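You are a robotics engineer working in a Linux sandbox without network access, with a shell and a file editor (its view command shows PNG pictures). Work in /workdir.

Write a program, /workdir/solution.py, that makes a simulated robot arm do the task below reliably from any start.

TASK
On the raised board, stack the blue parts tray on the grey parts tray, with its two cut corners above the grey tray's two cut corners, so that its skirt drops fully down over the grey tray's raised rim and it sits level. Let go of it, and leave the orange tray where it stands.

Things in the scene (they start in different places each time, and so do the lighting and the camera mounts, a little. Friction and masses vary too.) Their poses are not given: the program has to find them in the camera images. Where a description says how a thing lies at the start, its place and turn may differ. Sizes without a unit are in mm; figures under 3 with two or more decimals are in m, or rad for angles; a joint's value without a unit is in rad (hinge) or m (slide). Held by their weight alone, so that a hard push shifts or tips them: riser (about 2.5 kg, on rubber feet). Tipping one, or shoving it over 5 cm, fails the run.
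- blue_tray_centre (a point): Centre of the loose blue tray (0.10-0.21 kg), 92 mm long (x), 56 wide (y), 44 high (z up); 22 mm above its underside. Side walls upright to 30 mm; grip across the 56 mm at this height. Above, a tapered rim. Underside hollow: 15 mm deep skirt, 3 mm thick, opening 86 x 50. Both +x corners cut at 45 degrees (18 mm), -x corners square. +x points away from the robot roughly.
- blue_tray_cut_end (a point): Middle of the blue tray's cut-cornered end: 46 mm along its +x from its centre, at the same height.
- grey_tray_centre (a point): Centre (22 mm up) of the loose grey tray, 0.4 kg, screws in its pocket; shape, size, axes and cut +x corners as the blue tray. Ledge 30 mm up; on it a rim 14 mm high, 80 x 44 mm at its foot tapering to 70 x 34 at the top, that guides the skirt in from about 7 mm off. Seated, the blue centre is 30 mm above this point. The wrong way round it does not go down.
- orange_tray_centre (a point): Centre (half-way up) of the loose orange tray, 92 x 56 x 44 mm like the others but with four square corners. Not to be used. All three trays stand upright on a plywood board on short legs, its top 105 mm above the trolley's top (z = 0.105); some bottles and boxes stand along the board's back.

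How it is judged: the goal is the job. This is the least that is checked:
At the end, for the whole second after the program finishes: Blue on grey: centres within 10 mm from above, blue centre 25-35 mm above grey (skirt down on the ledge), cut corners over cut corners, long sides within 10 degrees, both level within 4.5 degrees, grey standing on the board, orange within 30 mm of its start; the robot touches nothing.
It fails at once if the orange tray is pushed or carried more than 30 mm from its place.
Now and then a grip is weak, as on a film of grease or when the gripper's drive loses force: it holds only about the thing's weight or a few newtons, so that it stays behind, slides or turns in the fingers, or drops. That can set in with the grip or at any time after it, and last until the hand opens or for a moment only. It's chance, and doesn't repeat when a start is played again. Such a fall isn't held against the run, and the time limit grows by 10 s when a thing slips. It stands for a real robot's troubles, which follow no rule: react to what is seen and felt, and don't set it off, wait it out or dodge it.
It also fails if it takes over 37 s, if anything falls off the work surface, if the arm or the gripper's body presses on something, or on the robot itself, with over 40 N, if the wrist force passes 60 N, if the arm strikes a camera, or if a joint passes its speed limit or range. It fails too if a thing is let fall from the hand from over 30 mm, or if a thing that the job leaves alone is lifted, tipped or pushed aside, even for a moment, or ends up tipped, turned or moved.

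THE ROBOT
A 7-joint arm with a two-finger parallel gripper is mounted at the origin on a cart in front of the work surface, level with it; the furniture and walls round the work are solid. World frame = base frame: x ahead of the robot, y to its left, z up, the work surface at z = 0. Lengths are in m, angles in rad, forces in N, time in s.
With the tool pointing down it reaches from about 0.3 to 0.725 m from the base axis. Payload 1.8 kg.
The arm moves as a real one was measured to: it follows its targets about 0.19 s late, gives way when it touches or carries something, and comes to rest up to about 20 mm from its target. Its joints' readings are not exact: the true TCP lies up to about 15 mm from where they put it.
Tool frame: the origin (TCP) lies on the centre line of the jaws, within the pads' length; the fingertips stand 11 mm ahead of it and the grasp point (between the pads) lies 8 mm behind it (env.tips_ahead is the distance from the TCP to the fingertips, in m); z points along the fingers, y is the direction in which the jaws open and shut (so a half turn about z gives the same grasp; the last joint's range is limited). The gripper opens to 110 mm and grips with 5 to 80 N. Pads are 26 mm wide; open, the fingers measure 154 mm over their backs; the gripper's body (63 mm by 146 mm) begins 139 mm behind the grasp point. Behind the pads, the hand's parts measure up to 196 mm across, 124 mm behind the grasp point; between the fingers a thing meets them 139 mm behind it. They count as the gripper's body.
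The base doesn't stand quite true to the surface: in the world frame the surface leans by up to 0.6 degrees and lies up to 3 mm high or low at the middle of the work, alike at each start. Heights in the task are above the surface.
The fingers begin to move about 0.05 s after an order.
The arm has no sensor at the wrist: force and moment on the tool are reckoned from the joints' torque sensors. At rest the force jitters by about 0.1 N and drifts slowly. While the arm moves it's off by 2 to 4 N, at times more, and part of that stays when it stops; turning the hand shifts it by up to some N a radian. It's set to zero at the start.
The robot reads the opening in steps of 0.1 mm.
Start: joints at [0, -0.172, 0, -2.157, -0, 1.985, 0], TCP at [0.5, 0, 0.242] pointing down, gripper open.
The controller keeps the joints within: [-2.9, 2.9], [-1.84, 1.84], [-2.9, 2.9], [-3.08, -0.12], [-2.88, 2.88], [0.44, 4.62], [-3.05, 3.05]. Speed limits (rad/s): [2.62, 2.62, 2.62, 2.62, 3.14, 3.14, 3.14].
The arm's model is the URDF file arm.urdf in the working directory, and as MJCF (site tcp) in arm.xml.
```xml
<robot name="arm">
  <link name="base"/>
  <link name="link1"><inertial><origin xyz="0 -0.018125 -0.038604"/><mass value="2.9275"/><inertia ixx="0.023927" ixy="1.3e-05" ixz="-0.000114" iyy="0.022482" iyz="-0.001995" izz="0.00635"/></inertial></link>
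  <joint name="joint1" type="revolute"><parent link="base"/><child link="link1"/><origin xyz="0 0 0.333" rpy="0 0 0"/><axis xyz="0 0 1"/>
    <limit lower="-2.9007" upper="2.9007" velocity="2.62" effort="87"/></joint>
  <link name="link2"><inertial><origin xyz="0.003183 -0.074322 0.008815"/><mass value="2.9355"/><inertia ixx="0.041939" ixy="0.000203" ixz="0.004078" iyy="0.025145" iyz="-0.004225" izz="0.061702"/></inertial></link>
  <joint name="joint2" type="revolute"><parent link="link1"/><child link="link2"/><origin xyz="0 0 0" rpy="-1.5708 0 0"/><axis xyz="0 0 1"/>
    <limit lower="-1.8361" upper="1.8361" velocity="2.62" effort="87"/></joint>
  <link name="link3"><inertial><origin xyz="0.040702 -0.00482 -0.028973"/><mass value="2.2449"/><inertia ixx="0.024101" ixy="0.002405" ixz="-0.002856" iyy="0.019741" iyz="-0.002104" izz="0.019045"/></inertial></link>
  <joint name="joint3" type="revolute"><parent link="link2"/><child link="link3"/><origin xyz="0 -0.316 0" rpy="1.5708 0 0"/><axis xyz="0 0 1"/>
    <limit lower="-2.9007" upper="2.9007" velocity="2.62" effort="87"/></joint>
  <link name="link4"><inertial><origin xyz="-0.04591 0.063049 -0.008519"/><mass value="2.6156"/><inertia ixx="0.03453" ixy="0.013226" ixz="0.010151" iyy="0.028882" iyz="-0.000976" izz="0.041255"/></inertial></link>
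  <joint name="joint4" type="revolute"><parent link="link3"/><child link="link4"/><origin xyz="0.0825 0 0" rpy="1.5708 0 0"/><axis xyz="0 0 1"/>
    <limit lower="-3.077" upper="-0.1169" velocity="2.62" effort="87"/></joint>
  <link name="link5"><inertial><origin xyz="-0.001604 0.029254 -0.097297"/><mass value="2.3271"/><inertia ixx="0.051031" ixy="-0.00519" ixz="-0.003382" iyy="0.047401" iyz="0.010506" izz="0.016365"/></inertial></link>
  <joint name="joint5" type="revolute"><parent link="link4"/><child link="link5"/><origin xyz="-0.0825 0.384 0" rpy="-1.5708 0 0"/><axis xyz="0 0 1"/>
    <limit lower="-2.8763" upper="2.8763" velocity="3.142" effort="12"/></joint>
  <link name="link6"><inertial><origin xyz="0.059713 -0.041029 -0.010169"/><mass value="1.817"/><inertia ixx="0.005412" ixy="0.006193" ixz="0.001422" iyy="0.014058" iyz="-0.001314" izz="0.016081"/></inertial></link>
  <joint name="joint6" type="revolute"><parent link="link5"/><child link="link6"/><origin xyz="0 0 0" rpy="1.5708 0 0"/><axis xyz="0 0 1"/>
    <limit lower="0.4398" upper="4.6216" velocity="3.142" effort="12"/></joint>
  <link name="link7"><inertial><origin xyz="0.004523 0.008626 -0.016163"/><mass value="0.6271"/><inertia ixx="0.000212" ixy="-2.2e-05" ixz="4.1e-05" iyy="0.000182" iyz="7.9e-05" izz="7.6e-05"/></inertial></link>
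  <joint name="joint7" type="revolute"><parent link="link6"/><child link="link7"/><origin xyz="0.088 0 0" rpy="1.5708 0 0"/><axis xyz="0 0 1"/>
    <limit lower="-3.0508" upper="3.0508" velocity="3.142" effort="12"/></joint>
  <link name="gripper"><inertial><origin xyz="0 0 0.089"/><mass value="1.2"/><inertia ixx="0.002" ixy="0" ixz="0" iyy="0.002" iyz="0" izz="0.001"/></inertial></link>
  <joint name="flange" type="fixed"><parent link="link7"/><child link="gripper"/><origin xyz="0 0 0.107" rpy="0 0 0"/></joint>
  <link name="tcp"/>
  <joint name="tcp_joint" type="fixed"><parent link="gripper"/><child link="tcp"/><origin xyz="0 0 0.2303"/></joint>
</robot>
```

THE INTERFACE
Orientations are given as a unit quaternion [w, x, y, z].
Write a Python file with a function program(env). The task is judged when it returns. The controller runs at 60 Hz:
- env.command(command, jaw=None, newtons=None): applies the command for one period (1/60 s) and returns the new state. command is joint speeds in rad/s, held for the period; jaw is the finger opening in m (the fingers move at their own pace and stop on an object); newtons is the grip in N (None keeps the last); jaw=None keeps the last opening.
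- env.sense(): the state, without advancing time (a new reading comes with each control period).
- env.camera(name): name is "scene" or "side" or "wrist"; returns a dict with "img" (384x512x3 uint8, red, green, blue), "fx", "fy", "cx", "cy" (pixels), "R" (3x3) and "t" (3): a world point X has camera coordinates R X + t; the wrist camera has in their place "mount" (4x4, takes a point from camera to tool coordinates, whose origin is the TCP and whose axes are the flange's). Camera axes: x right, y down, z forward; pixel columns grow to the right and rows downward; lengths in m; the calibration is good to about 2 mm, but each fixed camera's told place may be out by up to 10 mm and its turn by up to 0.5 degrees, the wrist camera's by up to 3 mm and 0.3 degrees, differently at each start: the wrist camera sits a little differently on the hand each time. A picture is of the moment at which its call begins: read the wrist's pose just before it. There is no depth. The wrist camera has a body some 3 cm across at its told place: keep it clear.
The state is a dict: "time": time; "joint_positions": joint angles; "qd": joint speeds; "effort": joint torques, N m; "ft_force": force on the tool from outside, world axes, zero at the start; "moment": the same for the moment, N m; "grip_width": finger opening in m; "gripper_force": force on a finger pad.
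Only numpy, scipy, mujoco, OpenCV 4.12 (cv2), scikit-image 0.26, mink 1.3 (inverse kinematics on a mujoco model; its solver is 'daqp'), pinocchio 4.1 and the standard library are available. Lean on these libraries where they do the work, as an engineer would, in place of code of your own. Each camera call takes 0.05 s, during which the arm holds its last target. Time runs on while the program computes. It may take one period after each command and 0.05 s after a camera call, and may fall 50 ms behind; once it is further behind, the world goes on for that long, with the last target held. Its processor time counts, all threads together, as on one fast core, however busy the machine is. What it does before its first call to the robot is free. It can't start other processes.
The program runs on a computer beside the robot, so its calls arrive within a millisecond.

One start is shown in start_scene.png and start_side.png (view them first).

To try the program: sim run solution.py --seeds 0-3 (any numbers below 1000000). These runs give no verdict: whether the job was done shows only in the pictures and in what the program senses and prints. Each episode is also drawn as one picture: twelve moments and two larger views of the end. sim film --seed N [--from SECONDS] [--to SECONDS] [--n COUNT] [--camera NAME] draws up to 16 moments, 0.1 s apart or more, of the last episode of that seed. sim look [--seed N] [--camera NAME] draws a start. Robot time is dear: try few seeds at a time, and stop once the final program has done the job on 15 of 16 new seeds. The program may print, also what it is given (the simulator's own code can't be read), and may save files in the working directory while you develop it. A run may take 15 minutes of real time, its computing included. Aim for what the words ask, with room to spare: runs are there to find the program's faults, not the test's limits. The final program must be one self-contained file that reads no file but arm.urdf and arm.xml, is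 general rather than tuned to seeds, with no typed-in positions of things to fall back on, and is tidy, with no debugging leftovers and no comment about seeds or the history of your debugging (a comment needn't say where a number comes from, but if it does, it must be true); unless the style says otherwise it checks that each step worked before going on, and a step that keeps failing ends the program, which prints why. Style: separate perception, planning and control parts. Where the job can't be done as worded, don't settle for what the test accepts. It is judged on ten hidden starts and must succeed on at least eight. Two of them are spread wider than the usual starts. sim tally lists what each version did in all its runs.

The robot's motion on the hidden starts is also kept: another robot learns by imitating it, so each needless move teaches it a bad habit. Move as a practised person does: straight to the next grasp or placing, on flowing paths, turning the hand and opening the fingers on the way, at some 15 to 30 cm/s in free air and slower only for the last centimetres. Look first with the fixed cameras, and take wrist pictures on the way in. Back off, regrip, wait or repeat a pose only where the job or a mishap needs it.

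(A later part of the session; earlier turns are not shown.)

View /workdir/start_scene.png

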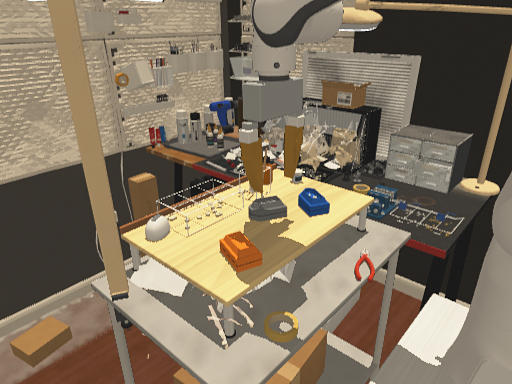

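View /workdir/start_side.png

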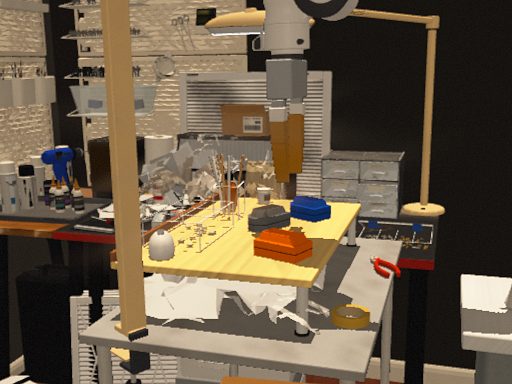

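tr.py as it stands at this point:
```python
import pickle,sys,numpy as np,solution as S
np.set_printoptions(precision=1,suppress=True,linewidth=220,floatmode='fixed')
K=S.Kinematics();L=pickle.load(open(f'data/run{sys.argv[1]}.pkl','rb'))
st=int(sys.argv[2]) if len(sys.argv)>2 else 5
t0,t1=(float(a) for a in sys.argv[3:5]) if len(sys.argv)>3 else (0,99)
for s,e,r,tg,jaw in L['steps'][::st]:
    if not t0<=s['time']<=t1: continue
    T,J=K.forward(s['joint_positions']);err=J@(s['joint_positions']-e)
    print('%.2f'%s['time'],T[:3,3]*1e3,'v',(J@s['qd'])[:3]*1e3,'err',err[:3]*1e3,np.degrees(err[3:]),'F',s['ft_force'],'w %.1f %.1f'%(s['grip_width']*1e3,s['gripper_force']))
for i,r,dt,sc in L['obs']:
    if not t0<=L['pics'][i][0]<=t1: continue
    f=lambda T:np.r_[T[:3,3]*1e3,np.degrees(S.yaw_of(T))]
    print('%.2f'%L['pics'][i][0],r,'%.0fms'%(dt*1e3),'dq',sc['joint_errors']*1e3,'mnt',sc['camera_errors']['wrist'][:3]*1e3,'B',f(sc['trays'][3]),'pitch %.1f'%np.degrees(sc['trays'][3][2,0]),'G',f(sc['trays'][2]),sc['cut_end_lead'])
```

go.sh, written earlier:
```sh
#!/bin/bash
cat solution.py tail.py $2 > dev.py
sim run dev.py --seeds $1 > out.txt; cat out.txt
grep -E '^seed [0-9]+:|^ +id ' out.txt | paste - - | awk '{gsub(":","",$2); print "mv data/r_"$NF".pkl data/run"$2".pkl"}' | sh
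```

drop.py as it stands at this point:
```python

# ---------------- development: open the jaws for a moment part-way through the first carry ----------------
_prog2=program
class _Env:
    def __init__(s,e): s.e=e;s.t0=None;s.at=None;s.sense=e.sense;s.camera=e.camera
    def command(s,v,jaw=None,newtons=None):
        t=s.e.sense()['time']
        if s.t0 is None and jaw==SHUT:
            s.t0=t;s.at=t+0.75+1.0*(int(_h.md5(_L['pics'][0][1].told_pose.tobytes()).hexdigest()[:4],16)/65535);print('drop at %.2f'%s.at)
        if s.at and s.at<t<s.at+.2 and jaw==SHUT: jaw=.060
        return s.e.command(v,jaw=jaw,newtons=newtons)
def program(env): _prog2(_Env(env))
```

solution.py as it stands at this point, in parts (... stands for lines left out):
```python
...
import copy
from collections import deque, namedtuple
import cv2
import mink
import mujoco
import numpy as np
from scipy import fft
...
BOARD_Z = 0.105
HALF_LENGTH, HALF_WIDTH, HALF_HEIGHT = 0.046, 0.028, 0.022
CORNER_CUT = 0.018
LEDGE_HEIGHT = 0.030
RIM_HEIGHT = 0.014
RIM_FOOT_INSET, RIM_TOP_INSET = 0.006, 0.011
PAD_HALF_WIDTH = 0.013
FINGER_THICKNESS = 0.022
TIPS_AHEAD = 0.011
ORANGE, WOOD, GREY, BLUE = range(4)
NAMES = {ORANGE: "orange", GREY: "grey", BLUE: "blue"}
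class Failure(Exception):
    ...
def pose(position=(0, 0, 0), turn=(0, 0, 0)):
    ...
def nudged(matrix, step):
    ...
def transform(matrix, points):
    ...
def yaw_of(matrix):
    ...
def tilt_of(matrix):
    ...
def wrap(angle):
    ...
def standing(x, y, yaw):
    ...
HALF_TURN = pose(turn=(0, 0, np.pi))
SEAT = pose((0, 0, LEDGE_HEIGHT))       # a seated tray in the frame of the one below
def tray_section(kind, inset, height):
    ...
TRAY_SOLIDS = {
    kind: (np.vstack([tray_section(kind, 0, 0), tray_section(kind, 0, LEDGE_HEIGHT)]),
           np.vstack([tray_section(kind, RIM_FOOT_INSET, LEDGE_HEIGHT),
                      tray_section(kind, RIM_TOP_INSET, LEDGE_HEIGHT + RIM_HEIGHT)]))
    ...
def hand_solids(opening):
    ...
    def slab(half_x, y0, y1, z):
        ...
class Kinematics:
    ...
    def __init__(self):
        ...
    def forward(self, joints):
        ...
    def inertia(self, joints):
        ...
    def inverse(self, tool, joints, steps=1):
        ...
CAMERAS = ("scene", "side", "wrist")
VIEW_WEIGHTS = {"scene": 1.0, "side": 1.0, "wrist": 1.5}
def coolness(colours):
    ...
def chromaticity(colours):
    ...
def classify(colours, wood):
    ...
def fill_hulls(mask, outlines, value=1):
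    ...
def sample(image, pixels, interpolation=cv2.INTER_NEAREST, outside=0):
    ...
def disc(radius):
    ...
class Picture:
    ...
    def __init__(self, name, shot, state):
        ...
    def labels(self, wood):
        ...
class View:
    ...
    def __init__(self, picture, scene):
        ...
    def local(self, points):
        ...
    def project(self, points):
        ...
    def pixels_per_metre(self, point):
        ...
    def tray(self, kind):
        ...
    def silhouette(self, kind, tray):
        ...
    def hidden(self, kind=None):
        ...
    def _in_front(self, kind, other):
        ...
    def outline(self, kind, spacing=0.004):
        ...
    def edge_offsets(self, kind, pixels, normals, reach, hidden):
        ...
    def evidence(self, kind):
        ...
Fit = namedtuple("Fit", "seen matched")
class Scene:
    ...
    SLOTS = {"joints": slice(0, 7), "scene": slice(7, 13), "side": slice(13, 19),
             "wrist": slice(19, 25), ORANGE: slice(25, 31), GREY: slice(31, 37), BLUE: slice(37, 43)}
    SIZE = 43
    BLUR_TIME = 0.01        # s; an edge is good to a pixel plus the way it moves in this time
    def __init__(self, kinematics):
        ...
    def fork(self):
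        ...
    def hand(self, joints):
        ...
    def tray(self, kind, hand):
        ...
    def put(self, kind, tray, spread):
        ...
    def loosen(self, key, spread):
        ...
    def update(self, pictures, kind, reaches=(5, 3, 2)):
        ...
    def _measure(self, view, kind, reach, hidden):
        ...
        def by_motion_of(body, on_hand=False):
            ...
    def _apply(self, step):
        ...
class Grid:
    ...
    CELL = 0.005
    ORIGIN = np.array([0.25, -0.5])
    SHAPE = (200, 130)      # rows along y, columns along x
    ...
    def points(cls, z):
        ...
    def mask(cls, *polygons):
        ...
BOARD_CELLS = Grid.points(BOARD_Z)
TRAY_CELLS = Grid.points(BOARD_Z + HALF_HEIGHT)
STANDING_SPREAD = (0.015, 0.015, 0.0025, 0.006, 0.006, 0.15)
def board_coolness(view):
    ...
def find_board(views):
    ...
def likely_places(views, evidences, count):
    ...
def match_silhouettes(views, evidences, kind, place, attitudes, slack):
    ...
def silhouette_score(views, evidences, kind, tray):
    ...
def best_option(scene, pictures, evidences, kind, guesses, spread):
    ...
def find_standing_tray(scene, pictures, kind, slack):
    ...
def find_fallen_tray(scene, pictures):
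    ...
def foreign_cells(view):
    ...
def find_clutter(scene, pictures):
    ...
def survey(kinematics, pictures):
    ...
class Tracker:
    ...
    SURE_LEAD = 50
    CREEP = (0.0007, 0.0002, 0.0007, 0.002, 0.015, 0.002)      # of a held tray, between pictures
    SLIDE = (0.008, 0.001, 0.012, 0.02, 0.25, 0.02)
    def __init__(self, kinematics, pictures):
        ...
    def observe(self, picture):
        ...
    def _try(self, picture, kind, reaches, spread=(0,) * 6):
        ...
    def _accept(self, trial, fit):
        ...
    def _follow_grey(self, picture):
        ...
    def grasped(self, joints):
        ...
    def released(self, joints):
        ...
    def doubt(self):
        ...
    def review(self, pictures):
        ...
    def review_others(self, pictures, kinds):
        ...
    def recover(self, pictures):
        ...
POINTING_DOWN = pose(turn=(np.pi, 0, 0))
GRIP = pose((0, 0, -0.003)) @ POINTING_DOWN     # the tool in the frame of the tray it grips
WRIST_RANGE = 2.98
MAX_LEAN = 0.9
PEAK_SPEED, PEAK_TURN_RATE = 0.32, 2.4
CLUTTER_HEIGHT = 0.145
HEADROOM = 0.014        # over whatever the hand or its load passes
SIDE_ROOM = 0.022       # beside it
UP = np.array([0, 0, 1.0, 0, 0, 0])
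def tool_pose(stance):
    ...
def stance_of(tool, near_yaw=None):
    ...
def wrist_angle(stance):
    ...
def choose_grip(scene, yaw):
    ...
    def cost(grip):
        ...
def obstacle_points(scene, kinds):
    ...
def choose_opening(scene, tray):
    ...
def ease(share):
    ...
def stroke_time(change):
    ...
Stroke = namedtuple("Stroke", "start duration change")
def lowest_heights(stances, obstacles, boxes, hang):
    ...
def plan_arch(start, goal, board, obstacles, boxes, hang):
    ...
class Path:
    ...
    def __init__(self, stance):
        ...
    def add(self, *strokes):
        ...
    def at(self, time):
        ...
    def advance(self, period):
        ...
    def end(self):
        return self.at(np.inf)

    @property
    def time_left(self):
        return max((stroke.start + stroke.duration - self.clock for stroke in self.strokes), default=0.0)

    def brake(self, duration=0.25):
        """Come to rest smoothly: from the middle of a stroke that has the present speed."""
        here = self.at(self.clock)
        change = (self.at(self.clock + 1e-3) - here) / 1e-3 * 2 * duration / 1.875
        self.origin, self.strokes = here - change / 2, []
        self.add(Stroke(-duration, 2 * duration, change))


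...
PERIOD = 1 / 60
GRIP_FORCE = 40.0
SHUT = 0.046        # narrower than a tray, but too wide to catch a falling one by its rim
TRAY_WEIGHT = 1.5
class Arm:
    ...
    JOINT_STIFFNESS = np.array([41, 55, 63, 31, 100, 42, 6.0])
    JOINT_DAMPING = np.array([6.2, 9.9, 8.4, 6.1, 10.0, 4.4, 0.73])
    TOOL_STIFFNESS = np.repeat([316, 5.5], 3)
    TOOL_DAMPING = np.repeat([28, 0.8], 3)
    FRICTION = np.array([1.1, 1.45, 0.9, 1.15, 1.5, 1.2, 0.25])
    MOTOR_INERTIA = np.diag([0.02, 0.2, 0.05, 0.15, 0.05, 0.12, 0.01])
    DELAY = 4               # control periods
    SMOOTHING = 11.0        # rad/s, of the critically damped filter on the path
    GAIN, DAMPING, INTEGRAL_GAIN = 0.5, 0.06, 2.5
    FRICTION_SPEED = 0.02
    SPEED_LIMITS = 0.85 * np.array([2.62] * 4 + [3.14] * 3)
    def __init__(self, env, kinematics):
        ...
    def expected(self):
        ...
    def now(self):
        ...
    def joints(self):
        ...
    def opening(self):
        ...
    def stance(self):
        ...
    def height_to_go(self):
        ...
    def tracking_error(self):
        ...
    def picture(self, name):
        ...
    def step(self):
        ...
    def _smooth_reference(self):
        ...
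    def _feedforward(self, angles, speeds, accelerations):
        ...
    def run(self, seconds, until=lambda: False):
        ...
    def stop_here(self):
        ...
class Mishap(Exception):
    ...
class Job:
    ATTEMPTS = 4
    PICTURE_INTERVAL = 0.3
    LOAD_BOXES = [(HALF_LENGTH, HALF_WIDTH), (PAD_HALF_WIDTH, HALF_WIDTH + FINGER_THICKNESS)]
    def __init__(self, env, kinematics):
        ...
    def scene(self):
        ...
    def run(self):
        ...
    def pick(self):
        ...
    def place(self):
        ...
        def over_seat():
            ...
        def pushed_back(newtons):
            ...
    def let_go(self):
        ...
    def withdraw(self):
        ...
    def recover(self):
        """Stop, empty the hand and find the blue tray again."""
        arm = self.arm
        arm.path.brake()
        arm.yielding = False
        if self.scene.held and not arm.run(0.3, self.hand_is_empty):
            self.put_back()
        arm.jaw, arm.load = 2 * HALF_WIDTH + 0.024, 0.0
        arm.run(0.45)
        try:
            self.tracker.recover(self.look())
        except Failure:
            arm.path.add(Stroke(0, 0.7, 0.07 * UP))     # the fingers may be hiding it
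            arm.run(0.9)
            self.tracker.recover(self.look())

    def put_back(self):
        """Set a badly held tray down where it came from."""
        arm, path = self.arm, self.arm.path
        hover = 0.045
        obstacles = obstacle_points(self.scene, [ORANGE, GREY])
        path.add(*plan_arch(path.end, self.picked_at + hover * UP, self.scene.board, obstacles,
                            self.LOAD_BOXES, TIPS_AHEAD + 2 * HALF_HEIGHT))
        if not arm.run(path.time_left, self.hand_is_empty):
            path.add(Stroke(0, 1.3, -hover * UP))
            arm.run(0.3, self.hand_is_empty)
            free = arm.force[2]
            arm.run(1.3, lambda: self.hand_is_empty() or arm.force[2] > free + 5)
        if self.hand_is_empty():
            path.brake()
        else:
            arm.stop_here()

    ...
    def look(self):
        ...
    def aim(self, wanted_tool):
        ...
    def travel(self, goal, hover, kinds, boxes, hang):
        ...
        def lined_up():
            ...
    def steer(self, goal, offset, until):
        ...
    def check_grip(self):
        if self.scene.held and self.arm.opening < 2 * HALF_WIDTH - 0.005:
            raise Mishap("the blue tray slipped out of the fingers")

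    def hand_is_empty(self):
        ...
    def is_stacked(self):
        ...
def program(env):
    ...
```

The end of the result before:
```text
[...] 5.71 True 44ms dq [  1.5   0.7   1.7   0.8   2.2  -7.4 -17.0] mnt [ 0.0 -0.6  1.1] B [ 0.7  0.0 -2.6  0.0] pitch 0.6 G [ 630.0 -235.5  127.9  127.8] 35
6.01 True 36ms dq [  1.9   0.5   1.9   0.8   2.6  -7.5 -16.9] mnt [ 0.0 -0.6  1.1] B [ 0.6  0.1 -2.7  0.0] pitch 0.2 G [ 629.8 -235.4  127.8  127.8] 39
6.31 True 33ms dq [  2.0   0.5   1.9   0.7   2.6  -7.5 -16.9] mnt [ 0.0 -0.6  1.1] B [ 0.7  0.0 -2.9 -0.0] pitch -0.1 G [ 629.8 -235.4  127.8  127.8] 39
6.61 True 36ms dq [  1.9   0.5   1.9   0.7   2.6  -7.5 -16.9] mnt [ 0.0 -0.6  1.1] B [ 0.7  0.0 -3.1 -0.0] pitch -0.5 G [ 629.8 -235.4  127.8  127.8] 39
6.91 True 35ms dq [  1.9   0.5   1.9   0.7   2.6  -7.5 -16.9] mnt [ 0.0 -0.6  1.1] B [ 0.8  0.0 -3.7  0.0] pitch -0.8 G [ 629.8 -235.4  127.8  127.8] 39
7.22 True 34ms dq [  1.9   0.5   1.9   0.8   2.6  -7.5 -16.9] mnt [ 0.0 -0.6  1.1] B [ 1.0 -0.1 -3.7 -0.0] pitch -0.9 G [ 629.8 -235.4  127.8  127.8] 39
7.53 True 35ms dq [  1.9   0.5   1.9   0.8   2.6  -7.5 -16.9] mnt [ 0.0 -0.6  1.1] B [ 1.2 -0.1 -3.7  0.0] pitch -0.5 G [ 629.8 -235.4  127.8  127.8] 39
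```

```bash
cd /workdir; python tr.py 21 3 1.75 2.45 | cut -c1-28,90-; python tr.py 23 3 1.85 2.5| cut -c1-28,90-; python tr.py 22 8 1.5 5
```

```text
1.78 [540.9  65.0 126.3] v [0.4 1.9] w 65.7 0.0
1.83 [540.9  65.0 126.1] v [0.8 1.7] w 53.9 41.0
1.88 [540.9  65.1 126.2] v [.1  1.2] w 53.9 40.0
1.93 [540.9  65.1 126.2] v [.0  1.1] w 53.9 40.0
2.03 [540.9  65.1 126.2] v [ -0.3  0.5] w 54.8 16.4
2.08 [540.9  65.1 126.2] v [  0.0 -0.1] w 55.7 4.6
2.13 [541.4  65.1 126.9] v [ -0.1 -1.7] w 55.7 3.8
2.18 [542.0  65.3 129.3] v [  0.1 -2.4] w 55.7 3.7
2.23 [542.6  65.3 134.1] v [0.8 -0.2 -3.0] w 55.7 3.6
2.33 [543.5  65.4 150.5] v [0.8  0.1 -1.5] w 54.0 3.3
2.38 [544.5  65.2 160.9] v [1.5  1.4 -1.5] w 49.0 0.0
2.43 [544.7  64.3 171.7] v [1.3  1.6 -2.2] w 47.0 0.0
1.98 True 35ms dq [  1.9   15  0.1 -2.5  0.0] pitch 0.5 G [ 629.3 -237.4  127.8  127.8] 22
2.28 True 56ms dq [  1.9   19  0.1  5.6  0.1] pitch 2.0 G [ 629.3 -237.4  127.8  127.8] 22
1.88 [540.2 106.3 128.7] v [ -0.5  0.4] w 66.6 0.0
1.93 [540.1 106.3 128.4] v [ -0.9  1.5] w 54.3 28.9
1.98 [540.1 106.3 128.4] v [ -1.3  0.8] w 53.8 40.0
2.03 [540.1 106.3 128.3] v [.4  0.5] w 53.8 40.0
2.13 [540.1 106.3 128.4] v [.0 -0.1] w 55.5 7.6
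2.18 [540.2 106.3 128.5] v [ -1.6 -0.7] w 55.6 5.1
2.23 [540.7 106.4 129.4] v [ -0.5 -2.8] w 55.6 4.8
2.28 [541.3 106.5 132.3] v [ -1.4 -2.1] w 55.6 4.8
2.33 [541.7 106.6 137.6] v [0.4 -1.3 -4.0] w 55.5 4.8
2.43 [542.1 106.7 153.7] v [0.5 -1.4 -0.6] w 51.3 0.0
2.48 [542.4 106.8 162.7] v [0.6 -0.0 -0.9] w 47.9 0.0
2.08 True 20ms dq [  3.4   27  0.1 -2.5  0.1] pitch 0.4 G [467.7  26.4 126.3 -10.8] 70
2.38 True 34ms dq [  3.5   24  0.0  6.7  0.0] pitch 1.1 G [467.6  26.3 126.3 -10.9] 70
1.53 [500.6 -33.4 125.7] v [ 0.7 -0.7 -8.4] err [ 0.1  1.6 -1.4] [ 0.2 -0.0  0.0] F [-0.9  0.7  0.4] w 70.6 0.0
1.67 [500.6 -33.5 125.4] v [ 0.2 -0.8  0.5] err [ 0.2  1.5 -0.3] [ 0.2 -0.0  0.1] F [-1.0  0.0  1.9] w 53.9 40.0
1.85 [500.7 -33.5 125.6] v [1.0 0.1 2.8] err [ 0.3  1.5 -0.9] [ 0.2 -0.1  0.1] F [-0.6 -0.3 -0.5] w 53.9 40.0
1.98 [501.9 -33.7 131.9] v [  8.0  -2.5 108.0] err [ 1.4  1.1 -2.6] [ 0.2 -0.2  0.1] F [-0.4 -0.2 -3.6] w 53.9 40.0
2.17 [503.6 -35.2 161.8] v [  7.4  -0.8 169.6] err [ 2.5 -0.6  1.6] [-0.0 -0.4  0.2] F [ 0.3 -1.3 -0.3] w 53.9 40.0
2.30 [502.5 -36.3 179.9] v [-10.7 -26.2  95.8] err [0.7 0.1 3.2] [ 0.0 -0.3  0.3] F [-0.5 -0.7 -0.7] w 53.9 40.0
2.48 [502.5 -44.7 188.5] v [ -2.2 -45.5  19.0] err [-1.1 -2.7  1.2] [ 0.0 -0.1  0.6] F [-1.1  1.5 -2.0] w 53.9 40.0
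2.62 [503.4 -50.3 190.3] v [ 28.1 -42.0   6.0] err [-2.6 -1.9  0.6] [0.1 0.1 0.5] F [-1.3  0.1 -0.3] w 53.9 40.0
2.80 [510.5 -59.9 189.9] v [ 31.6 -59.5  -8.0] err [ 0.0 -0.3 -0.8] [0.0 0.1 1.5] F [-1.3  1.3 -0.8] w 53.9 40.0
2.98 [517.5 -73.7 189.8] v [ 42.8 -82.7   2.3] err [-0.3 -0.6 -1.1] [-0.0  0.1  3.3] F [-1.6  1.6 -0.6] w 52.9 40.0
3.12 [522.8 -83.4 190.3] v [ 34.0 -69.9   8.6] err [ 0.1 -0.8 -1.0] [-0.1  0.1  3.8] F [-0.9  2.4 -2.8] w 52.9 40.0
3.30 [528.5 -97.2 199.5] v [ 40.7 -77.3  81.5] err [-1.1 -0.5 -1.1] [-0.0  0.3  6.1] F [-0.6  2.0 -1.8] w 52.9 40.0
3.43 [ 533.1 -105.9  208.0] v [ 24.8 -63.5  37.6] err [-0.4 -1.0  0.9] [-0.1  0.2  4.6] F [-1.2  1.7  0.2] w 52.9 40.0
3.62 [ 535.2 -119.4  210.8] v [  1.7 -64.3   0.1] err [-2.8 -4.1 -0.2] [-0.4  0.5 -0.3] F [ 0.7  1.2 -1.9] w 52.9 40.0
3.75 [ 536.6 -124.4  211.1] v [ 20.7 -16.8   5.6] err [-3.4 -4.1 -0.9] [-0.4  0.4 -1.3] F [ 0.9  2.1 -0.7] w 52.9 40.0
3.88 [ 539.0 -126.8  212.0] v [ 14.5 -18.9   7.3] err [-2.1 -2.9 -0.3] [-0.3  0.2 -1.7] F [ 0.7  1.8 -1.6] w 52.9 40.0
4.07 [ 540.5 -128.4  210.6] v [  2.7  -2.6 -28.1] err [-1.3 -2.3  1.5] [-0.2  0.0 -1.5] F [0.5 2.6 0.7] w 52.9 40.0
4.25 [ 541.1 -127.8  202.4] v [  1.1   0.5 -52.4] err [-0.8 -0.9 -0.1] [-0.2  0.1 -1.3] F [ 0.8  1.6 -0.3] w 52.9 40.0
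4.38 [ 541.2 -128.1  196.2] v [  5.0   0.4 -43.2] err [-0.6 -1.1 -1.0] [-0.2  0.2 -1.3] F [1.4 0.5 0.9] w 52.9 40.0
4.52 [ 541.9 -127.7  189.6] v [  2.8   7.1 -54.9] err [ 0.1 -0.6 -0.3] [-0.2  0.1 -0.9] F [ 0.3  2.0 -0.6] w 52.9 40.0
4.65 [ 541.7 -127.5  181.8] v [ -2.9  -3.9 -58.2] err [ 0.1 -0.3 -0.2] [-0.2  0.1 -0.5] F [-0.5  1.8  0.5] w 52.9 40.0
4.78 [ 542.3 -127.9  178.3] v [14.9 -1.2  3.3] err [ 0.7 -0.6  2.8] [-0.3 -0.0 -0.4] F [-0.8  2.6  5.4] w 52.9 40.0
4.92 [ 542.8 -128.0  175.9] v [-18.2   3.5 -42.2] err [ 1.2 -0.7  3.6] [-0.3 -0.2 -0.4] F [1.0 1.5 1.4] w 75.5 0.0
1.77 True 19ms dq [  4.5   0.3   4.2  -1.0  -1.0  -7.4 -10.0] mnt [-0.9 -0.6 -0.1] B [-0.5  0.2 -2.9  0.0] pitch 0.3 G [ 533.9 -126.1  126.7 -150.6] 68
2.07 True 20ms dq [  4.5   0.3   4.1  -1.2  -0.8  -7.8 -10.1] mnt [-0.9 -0.5 -0.1] B [-0.4  0.2 -3.0  0.0] pitch 0.3 G [ 533.8 -126.1  126.7 -150.6] 68
2.37 True 18ms dq [ 4.1  0.6  4.5 -0.2 -1.3 -6.6 -9.9] mnt [-0.6 -0.5 -0.1] B [-0.0  0.2 -2.8 -0.0] pitch 0.3 G [ 534.7 -126.0  126.8 -150.6] 68
2.67 True 17ms dq [ 4.1  1.2  4.4  0.4 -0.5 -7.6 -9.9] mnt [ 1.5 -0.5 -0.2] B [ 2.3 -0.0 -2.9  0.0] pitch 0.3 G [ 536.7 -125.1  126.7 -150.7] 68
2.97 True 35ms dq [  4.0   1.8   3.4   0.2   0.3  -8.7 -11.0] mnt [ 2.5 -0.8 -0.3] B [ 3.3 -0.4 17.3 -0.2] pitch 0.5 G [ 537.1 -124.8  126.5 -150.6] 68
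3.27 True 20ms dq [  4.0   2.3   3.3   0.2   0.3  -8.4 -10.9] mnt [ 2.5 -0.9 -0.3] B [ 4.4 -0.5 18.1 -0.2] pitch -0.9 G [ 537.2 -124.8  126.6 -150.6] 68
3.57 True 17ms dq [  4.3   2.3   3.6   0.2   0.6  -8.1 -10.2] mnt [ 2.5 -0.9 -0.3] B [ 4.3 -0.5 18.1 -0.2] pitch -1.6 G [ 537.2 -124.5  126.6 -150.6] 68
3.93 True 24ms dq [  4.3   2.3   3.6   0.2   0.6  -8.1 -10.2] mnt [ 2.5 -0.9 -0.3] B [ 4.2 -0.5 18.1 -0.1] pitch -2.0 G [ 537.2 -124.5  126.6 -150.6] 68
4.23 True 19ms dq [  4.3   2.3   3.6   0.2   0.6  -8.1 -10.2] mnt [ 2.5 -0.9 -0.3] B [ 4.0 -0.5 18.2 -0.2] pitch -2.4 G [ 537.2 -124.5  126.6 -150.6] 68
```

```bash
cd /workdir; python - <<'E'
s=open('solution.py').read()
def rep(a,b):
    global s
    assert a in s,a
    s=s.replace(a,b)
rep('''        if self.scene.held and self.arm.opening < 2 * HALF_WIDTH - 0.005:
            raise Mishap("the blue tray slipped out of the fingers")
''','''        if not self.scene.held:
            return
        if self.arm.opening < 2 * HALF_WIDTH - 0.005:
            raise Mishap("the blue tray slipped out of the fingers")
        # Once under way, carrying on is no worse than carrying the tray back.
        if self.arm.state["gripper_force"] < 0.4 * GRIP_FORCE and self.is_over_pick():
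            raise Mishap("the grip has gone weak")

    def is_over_pick(self):
        offset = self.arm.stance() - self.picked_at
        return np.linalg.norm(offset[:2]) < 0.01 and abs(offset[3]) < 0.15
''')
a=s.index('        hover = 0.045\n');b=s.index('        if self.hand_is_empty():\n            path.brake()')
s=s[:a]+'''        if not self.is_over_pick():
            obstacles = obstacle_points(self.scene, [ORANGE, GREY])
            path.add(*plan_arch(path.end, self.picked_at + 0.045 * UP, self.scene.board, obstacles,
                                self.LOAD_BOXES, TIPS_AHEAD + 2 * HALF_HEIGHT))
        if not arm.run(path.time_left, self.hand_is_empty):
            descent = self.picked_at - path.end
            path.add(Stroke(0, 2 * stroke_time(descent), descent))
            arm.run(0.3, self.hand_is_empty)
            free = arm.force[2]
            arm.run(path.time_left + 0.2, lambda: self.hand_is_empty() or arm.force[2] > free + 6)
'''+s[b:]
rep("not arm.run(0.3, self.hand_is_empty):\n            self.put_back()","not arm.run(0.45, self.hand_is_empty):\n            self.put_back()")
rep("duration=0.25","duration=0.2")
rep("0.32, 2.4","0.32, 2.2")
open('solution.py','w').write(s)
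E
cat > drop2.py <<'E'

_prog2=program
_K=Kinematics()
class _Env:
    def __init__(s,e): s.e=e;s.at=None;s.d=9;s.sense=e.sense;s.camera=e.camera
    def command(s,v,jaw=None,newtons=None):
        st=s.e.sense();t=st['time']
        if s.at is None and jaw==SHUT:
            p=_K.forward(st['joint_positions'])[0][:3,3];d=np.linalg.norm(p[:2]-_L['ev'][-1][3]['trays'][0][:2,3]) if _L['ev'] else 9
            if p[2]>.17 and (d<.045 or d>s.d+1e-4): s.at=t;print('drop at %.2f'%t,d)
            s.d=d
        if s.at and s.at<=t<s.at+.15 and jaw==SHUT: jaw=.060
        return s.e.command(v,jaw=jaw,newtons=newtons)
def program(env): _prog2(_Env(env))
E
./go.sh 12-14 drop2.py | grep -v -E '__init__| id '; ./go.sh 0 drop2.py | grep -v -E '__init__| id ';./go.sh 7 drop2.py | grep -v -E '__init__| id '
```

```text
seed 12: ran (5.48 s, 0.45 s of it while the program computed)
  peaks (forces smoothed over 0.04 s; joint_speed as a share of its limit): {'wrist_N': 3.91, 'joint_speed': 0.43}
  printed:
      [pick 1.84] rel [-282.6 -173.1  -31.4   -0.2    0.1   97.5] F [-2.5  1.   0.6] err [ 0.5 -0.8 -0.3] w 53.8
    drop at 2.96 0.04361332151163572
      [place 3.23] rel [-149.7  -85.1    5.5    0.6   -3.1   45.9] F [-0.8  2.7 -0.3] err [0.1 4.9 1.9] w 50.5
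    3.2 s: the blue tray slipped out of the fingers
      [recover 3.73] rel [ -54.1  -55.8  -30.2  -23.5 -177.9    1.9] F [-0.   1.6 -0.6] err [ 0.2  0.6 -1. ] w 80.0
      [is_stacked 3.73] rel [ -54.1  -55.8  -30.2  -23.5 -177.9    1.9] F [-0.   1.6 -0.6] err [ 0.2  0.6 -1. ] w 80.0
      [pick 3.73] rel [ -54.1  -55.8  -30.2  -23.5 -177.9    1.9] F [-0.   1.6 -0.6] err [ 0.2  0.6 -1. ] w 80.0
    giving up: the blue tray has fallen over
seed 13: ran (24.57 s, 0.68 s of it while the program computed)
  peaks (forces smoothed over 0.04 s; joint_speed as a share of its limit): {'wrist_N': 12.7, 'joint_speed': 0.68}
  printed:
      [pick 1.84] rel [ 224.4  194.7  -30.1    0.     0.  -107.3] F [1.8 1.1 1.3] err [-0.1  0.3 -0.5] w 53.8
    drop at 2.91 0.040434991964367555
      [place 3.21] rel [ 92.7  78.5  39.3   0.7   0.1 -49.4] F [-0.   3.1  2. ] err [-2.5  4.7  2.7] w 48.3
    3.2 s: the blue tray slipped out of the fingers
      [recover 3.69] rel [ 26.9  49.8   3.4  19.1 -17.9 -14.5] F [1.9 0.9 3.7] err [ 1.4 -0.2  2.8] w 80.0
      [is_stacked 3.69] rel [ 26.9  49.8   3.4  19.1 -17.9 -14.5] F [1.9 0.9 3.7] err [ 1.4 -0.2  2.8] w 80.0
      [pick 7.08] rel [ 25.4  49.6   3.   20.8 -18.3 -13.9] F [ 3.3 -4.3 10. ] err [ 1.3 -1.2  4.1] w 59.4
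      [place 10.20] rel [-0.2  1.5 -8.4  0.3 -0.1  0. ] F [ 2.9 -0.7 -3.9] err [-1.   0.9 -0.1] w 58.5
      [is_stacked 10.98] rel [ -1.    7.1 -28.4   1.2  -1.6   6.1] F [2.7 0.3 0.8] err [ 0.9 -2.5  4.1] w 80.0
    11.1 s: the blue tray does not sit right
      [recover 11.58] rel [ -0.7   7.4 -29.7   0.7   0.2   6.3] F [ 1.2 -0.2 -0.6] err [ 0.4 -3.4  0.2] w 80.0
      [is_stacked 11.58] rel [ -0.7   7.4 -29.7   0.7   0.2   6.3] F [ 1.2 -0.2 -0.6] err [ 0.4 -3.4  0.2] w 80.0
      [pick 13.21] rel [ -0.8   8.1 -29.6   0.3  -0.2   6.5] F [ 0.9 -1.   2.3] err [-0.5  1.3 -1.6] w 53.9
      [place 15.72] rel [ 0.5  0.2 -6.9 -0.   0.1 -0. ] F [ 2.2 -0.3 -1. ] err [-0.1  0.4  1.1] w 53.9
      [is_stacked 16.57] rel [  5.5   1.2 -29.2   0.4   0.6  -0.3] F [ 2.5 -1.2  0.7] err [0.7 0.2 1.7] w 80.0
    16.7 s: the blue tray does not sit right
      [recover 17.18] rel [  5.4   1.  -29.7   0.3   1.1  -0.3] F [ 3.5 -0.3 -0.7] err [ 0.7  0.2 -1.5] w 80.0
      [is_stacked 17.18] rel [  5.4   1.  -29.7   0.3   1.1  -0.3] F [ 3.5 -0.3 -0.7] err [ 0.7  0.2 -1.5] w 80.0
      [pick 19.07] rel [  5.4   2.3 -29.8  -0.1   1.4  -0.1] F [ 2.1 -1.   3.2] err [-0.9  1.1  2.6] w 53.8
      [place 21.54] rel [-1.7  0.8 -7.4  0.   0.5 -0.2] F [ 2.1 -0.8 -0.1] err [-1.3 -1.4  0.6] w 53.8
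      [is_stacked 22.39] rel [  2.8   1.6 -29.4   0.2   1.   -1. ] F [ 2.6 -0.9  1.1] err [0.5 0.2 1.5] w 80.0
    22.5 s: the blue tray does not sit right
      [recover 22.99] rel [  2.9   1.8 -29.7   0.    1.4  -1. ] F [ 2.3 -0.4 -0.7] err [ 0.7  0.6 -1.6] w 80.0
      [is_stacked 22.99] rel [  2.9   1.8 -29.7   0.    1.4  -1. ] F [ 2.3 -0.4 -0.7] err [ 0.7  0.6 -1.6] w 80.0
    giving up: the trays are not stacked after 4 attempts
seed 14: ran (11.64 s, 0.59 s of it while the program computed)
  peaks (forces smoothed over 0.04 s; joint_speed as a share of its limit): {'wrist_N': 3.09, 'joint_speed': 0.69}
  printed:
      [pick 2.29] rel [  62.7  266.1  -28.3    0.1    0.1 -177.3] F [-1.   0.4  0.1] err [ 0.1 -0.9  0.1] w 53.9
      [place 2.49] rel [  62.1  267.7  -27.     0.4    0.3 -177.2] F [-0.7  0.1  0.3] err [ 0.2 -0.9  0.5] w 55.0
    2.5 s: the grip has gone weak
      [put_back 3.84] rel [  62.2  266.6  -26.8    0.7    0.3 -177. ] F [ 0.1 -0.5  1.1] err [-0.3  0.1  0.2] w 55.2
      [recover 4.29] rel [  60.   266.3  -27.9    1.2    0.8 -176.9] F [0.3 0.7 1.2] err [-0.9  0.8 -0.8] w 80.0
      [is_stacked 4.29] rel [  60.   266.3  -27.9    1.2    0.8 -176.9] F [0.3 0.7 1.2] err [-0.9  0.8 -0.8] w 80.0
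      [pick 4.72] rel [  60.   265.3  -27.9    1.2    0.1 -177.1] F [0.4 0.4 0.8] err [-0.9  0.6 -1. ] w 53.7
      [place 4.94] rel [  58.9  264.9  -26.4    1.6    1.1 -177.4] F [ 0.4  0.5 -0.9] err [-0.7  1.2 -0.4] w 55.1
    4.9 s: the grip has gone weak
      [recover 5.84] rel [  57.   265.9  -28.2    1.     0.9 -177.4] F [ 0.8 -0.4 -2. ] err [ 0.4 -0.4  0.3] w 80.0
      [is_stacked 5.84] rel [  57.   265.9  -28.2    1.     0.9 -177.4] F [ 0.8 -0.4 -2. ] err [ 0.4 -0.4  0.3] w 80.0
      [pick 6.87] rel [  56.9  266.6  -28.2    1.     1.  -177.5] F [-0.9  0.2 -0.7] err [-1.2 -1.1 -1.7] w 53.7
    drop at 8.62 0.044275239151506815
      [place 8.88] rel [19.5 94.5 11.3 -5.1  7.3 70.4] F [-0.5 -0.3 -1.6] err [-0.2 -1.3  1.4] w 50.5
    8.9 s: the blue tray slipped out of the fingers
      [recover 9.38] rel [  23.7   77.2   -7.4 -123.6  -97.   -47.2] F [ 0.6  0.3 -1.1] err [ 1.1  2.4 -1.6] w 80.0
      [is_stacked 9.38] rel [  23.7   77.2   -7.4 -123.6  -97.   -47.2] F [ 0.6  0.3 -1.1] err [ 1.1  2.4 -1.6] w 80.0
      [pick 10.34] rel [  23.7   77.2   -7.4 -123.6  -97.   -47.2] F [-0.2  0.9 -1.5] err [-1.7  1.   1.9] w 80.0
    giving up: the blue tray has fallen over
seed 12 drawn, picture: /workdir/pics/film_47_12.png
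seed 13 drawn, picture: /workdir/pics/film_47_13.png
seed 14 drawn, picture: /workdir/pics/film_47_14.png
3 run
seed 0: ran (6.38 s, 0.32 s of it while the program computed)
  peaks (forces smoothed over 0.04 s; joint_speed as a share of its limit): {'wrist_N': 3.34, 'joint_speed': 0.45}
  printed:
      [pick 2.05] rel [326.8 197.4 -30.8   0.    0.  -53.6] F [-1.1  1.1 -0.7] err [ 0.4 -0.4 -0.1] w 53.9
    drop at 3.57 0.04068164686033495
      [place 3.83] rel [ 89.1  73.7  35.9   0.7   0.  -15.5] F [-4.2 -0.3 -0.3] err [-1.7  2.4  0.3] w 50.5
    3.8 s: the blue tray slipped out of the fingers
      [recover 4.33] rel [ 91.    2.1 -25.  123.7 -30.9 -16.5] F [-4.7 -0.7 -1.6] err [ 0.8 -2.  -0.5] w 80.0
      [is_stacked 4.33] rel [ 91.    2.1 -25.  123.7 -30.9 -16.5] F [-4.7 -0.7 -1.6] err [ 0.8 -2.  -0.5] w 80.0
      [pick 5.08] rel [ 91.    2.1 -25.  123.7 -30.9 -16.5] F [-4.3 -1.5 -0.7] err [ 1.4 -1.4  1.3] w 80.0
    giving up: the blue tray has fallen over
seed 0 drawn, picture: /workdir/pics/film_48_0.png
1 run
seed 7: ran (5.87 s, 0.42 s of it while the program computed)
  peaks (forces smoothed over 0.04 s; joint_speed as a share of its limit): {'wrist_N': 3.47, 'joint_speed': 0.24}
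  printed:
      [pick 1.88] rel [ 29.  233.7 -31.6  -0.   -0.1  13.2] F [-0.2  0.9  0.6] err [ 0.3 -0.2 -0.2] w 53.9
    drop at 2.93 0.03277615092806576
      [place 3.20] rel [ 7.7 53.2 37.2  0.1  0.   2.8] F [0.5 0.6 0.3] err [-0.1  1.1  1.6] w 50.5
    3.2 s: the blue tray slipped out of the fingers
      [recover 3.70] rel [ 14.3  53.4 -19.5  68.8   3.8   6.4] F [-0.7  0.4 -0.4] err [-2.9  0.2  0.3] w 80.0
      [is_stacked 3.70] rel [ 14.3  53.4 -19.5  68.8   3.8   6.4] F [-0.7  0.4 -0.4] err [-2.9  0.2  0.3] w 80.0
      [pick 4.57] rel [ 14.3  53.4 -19.5  68.8   3.8   6.4] F [-0.3  0.3  0.5] err [ 1.4 -0.4 -0.2] w 80.0
    giving up: the blue tray has fallen over
seed 7 drawn, picture: /workdir/pics/film_49_7.png
1 run
```

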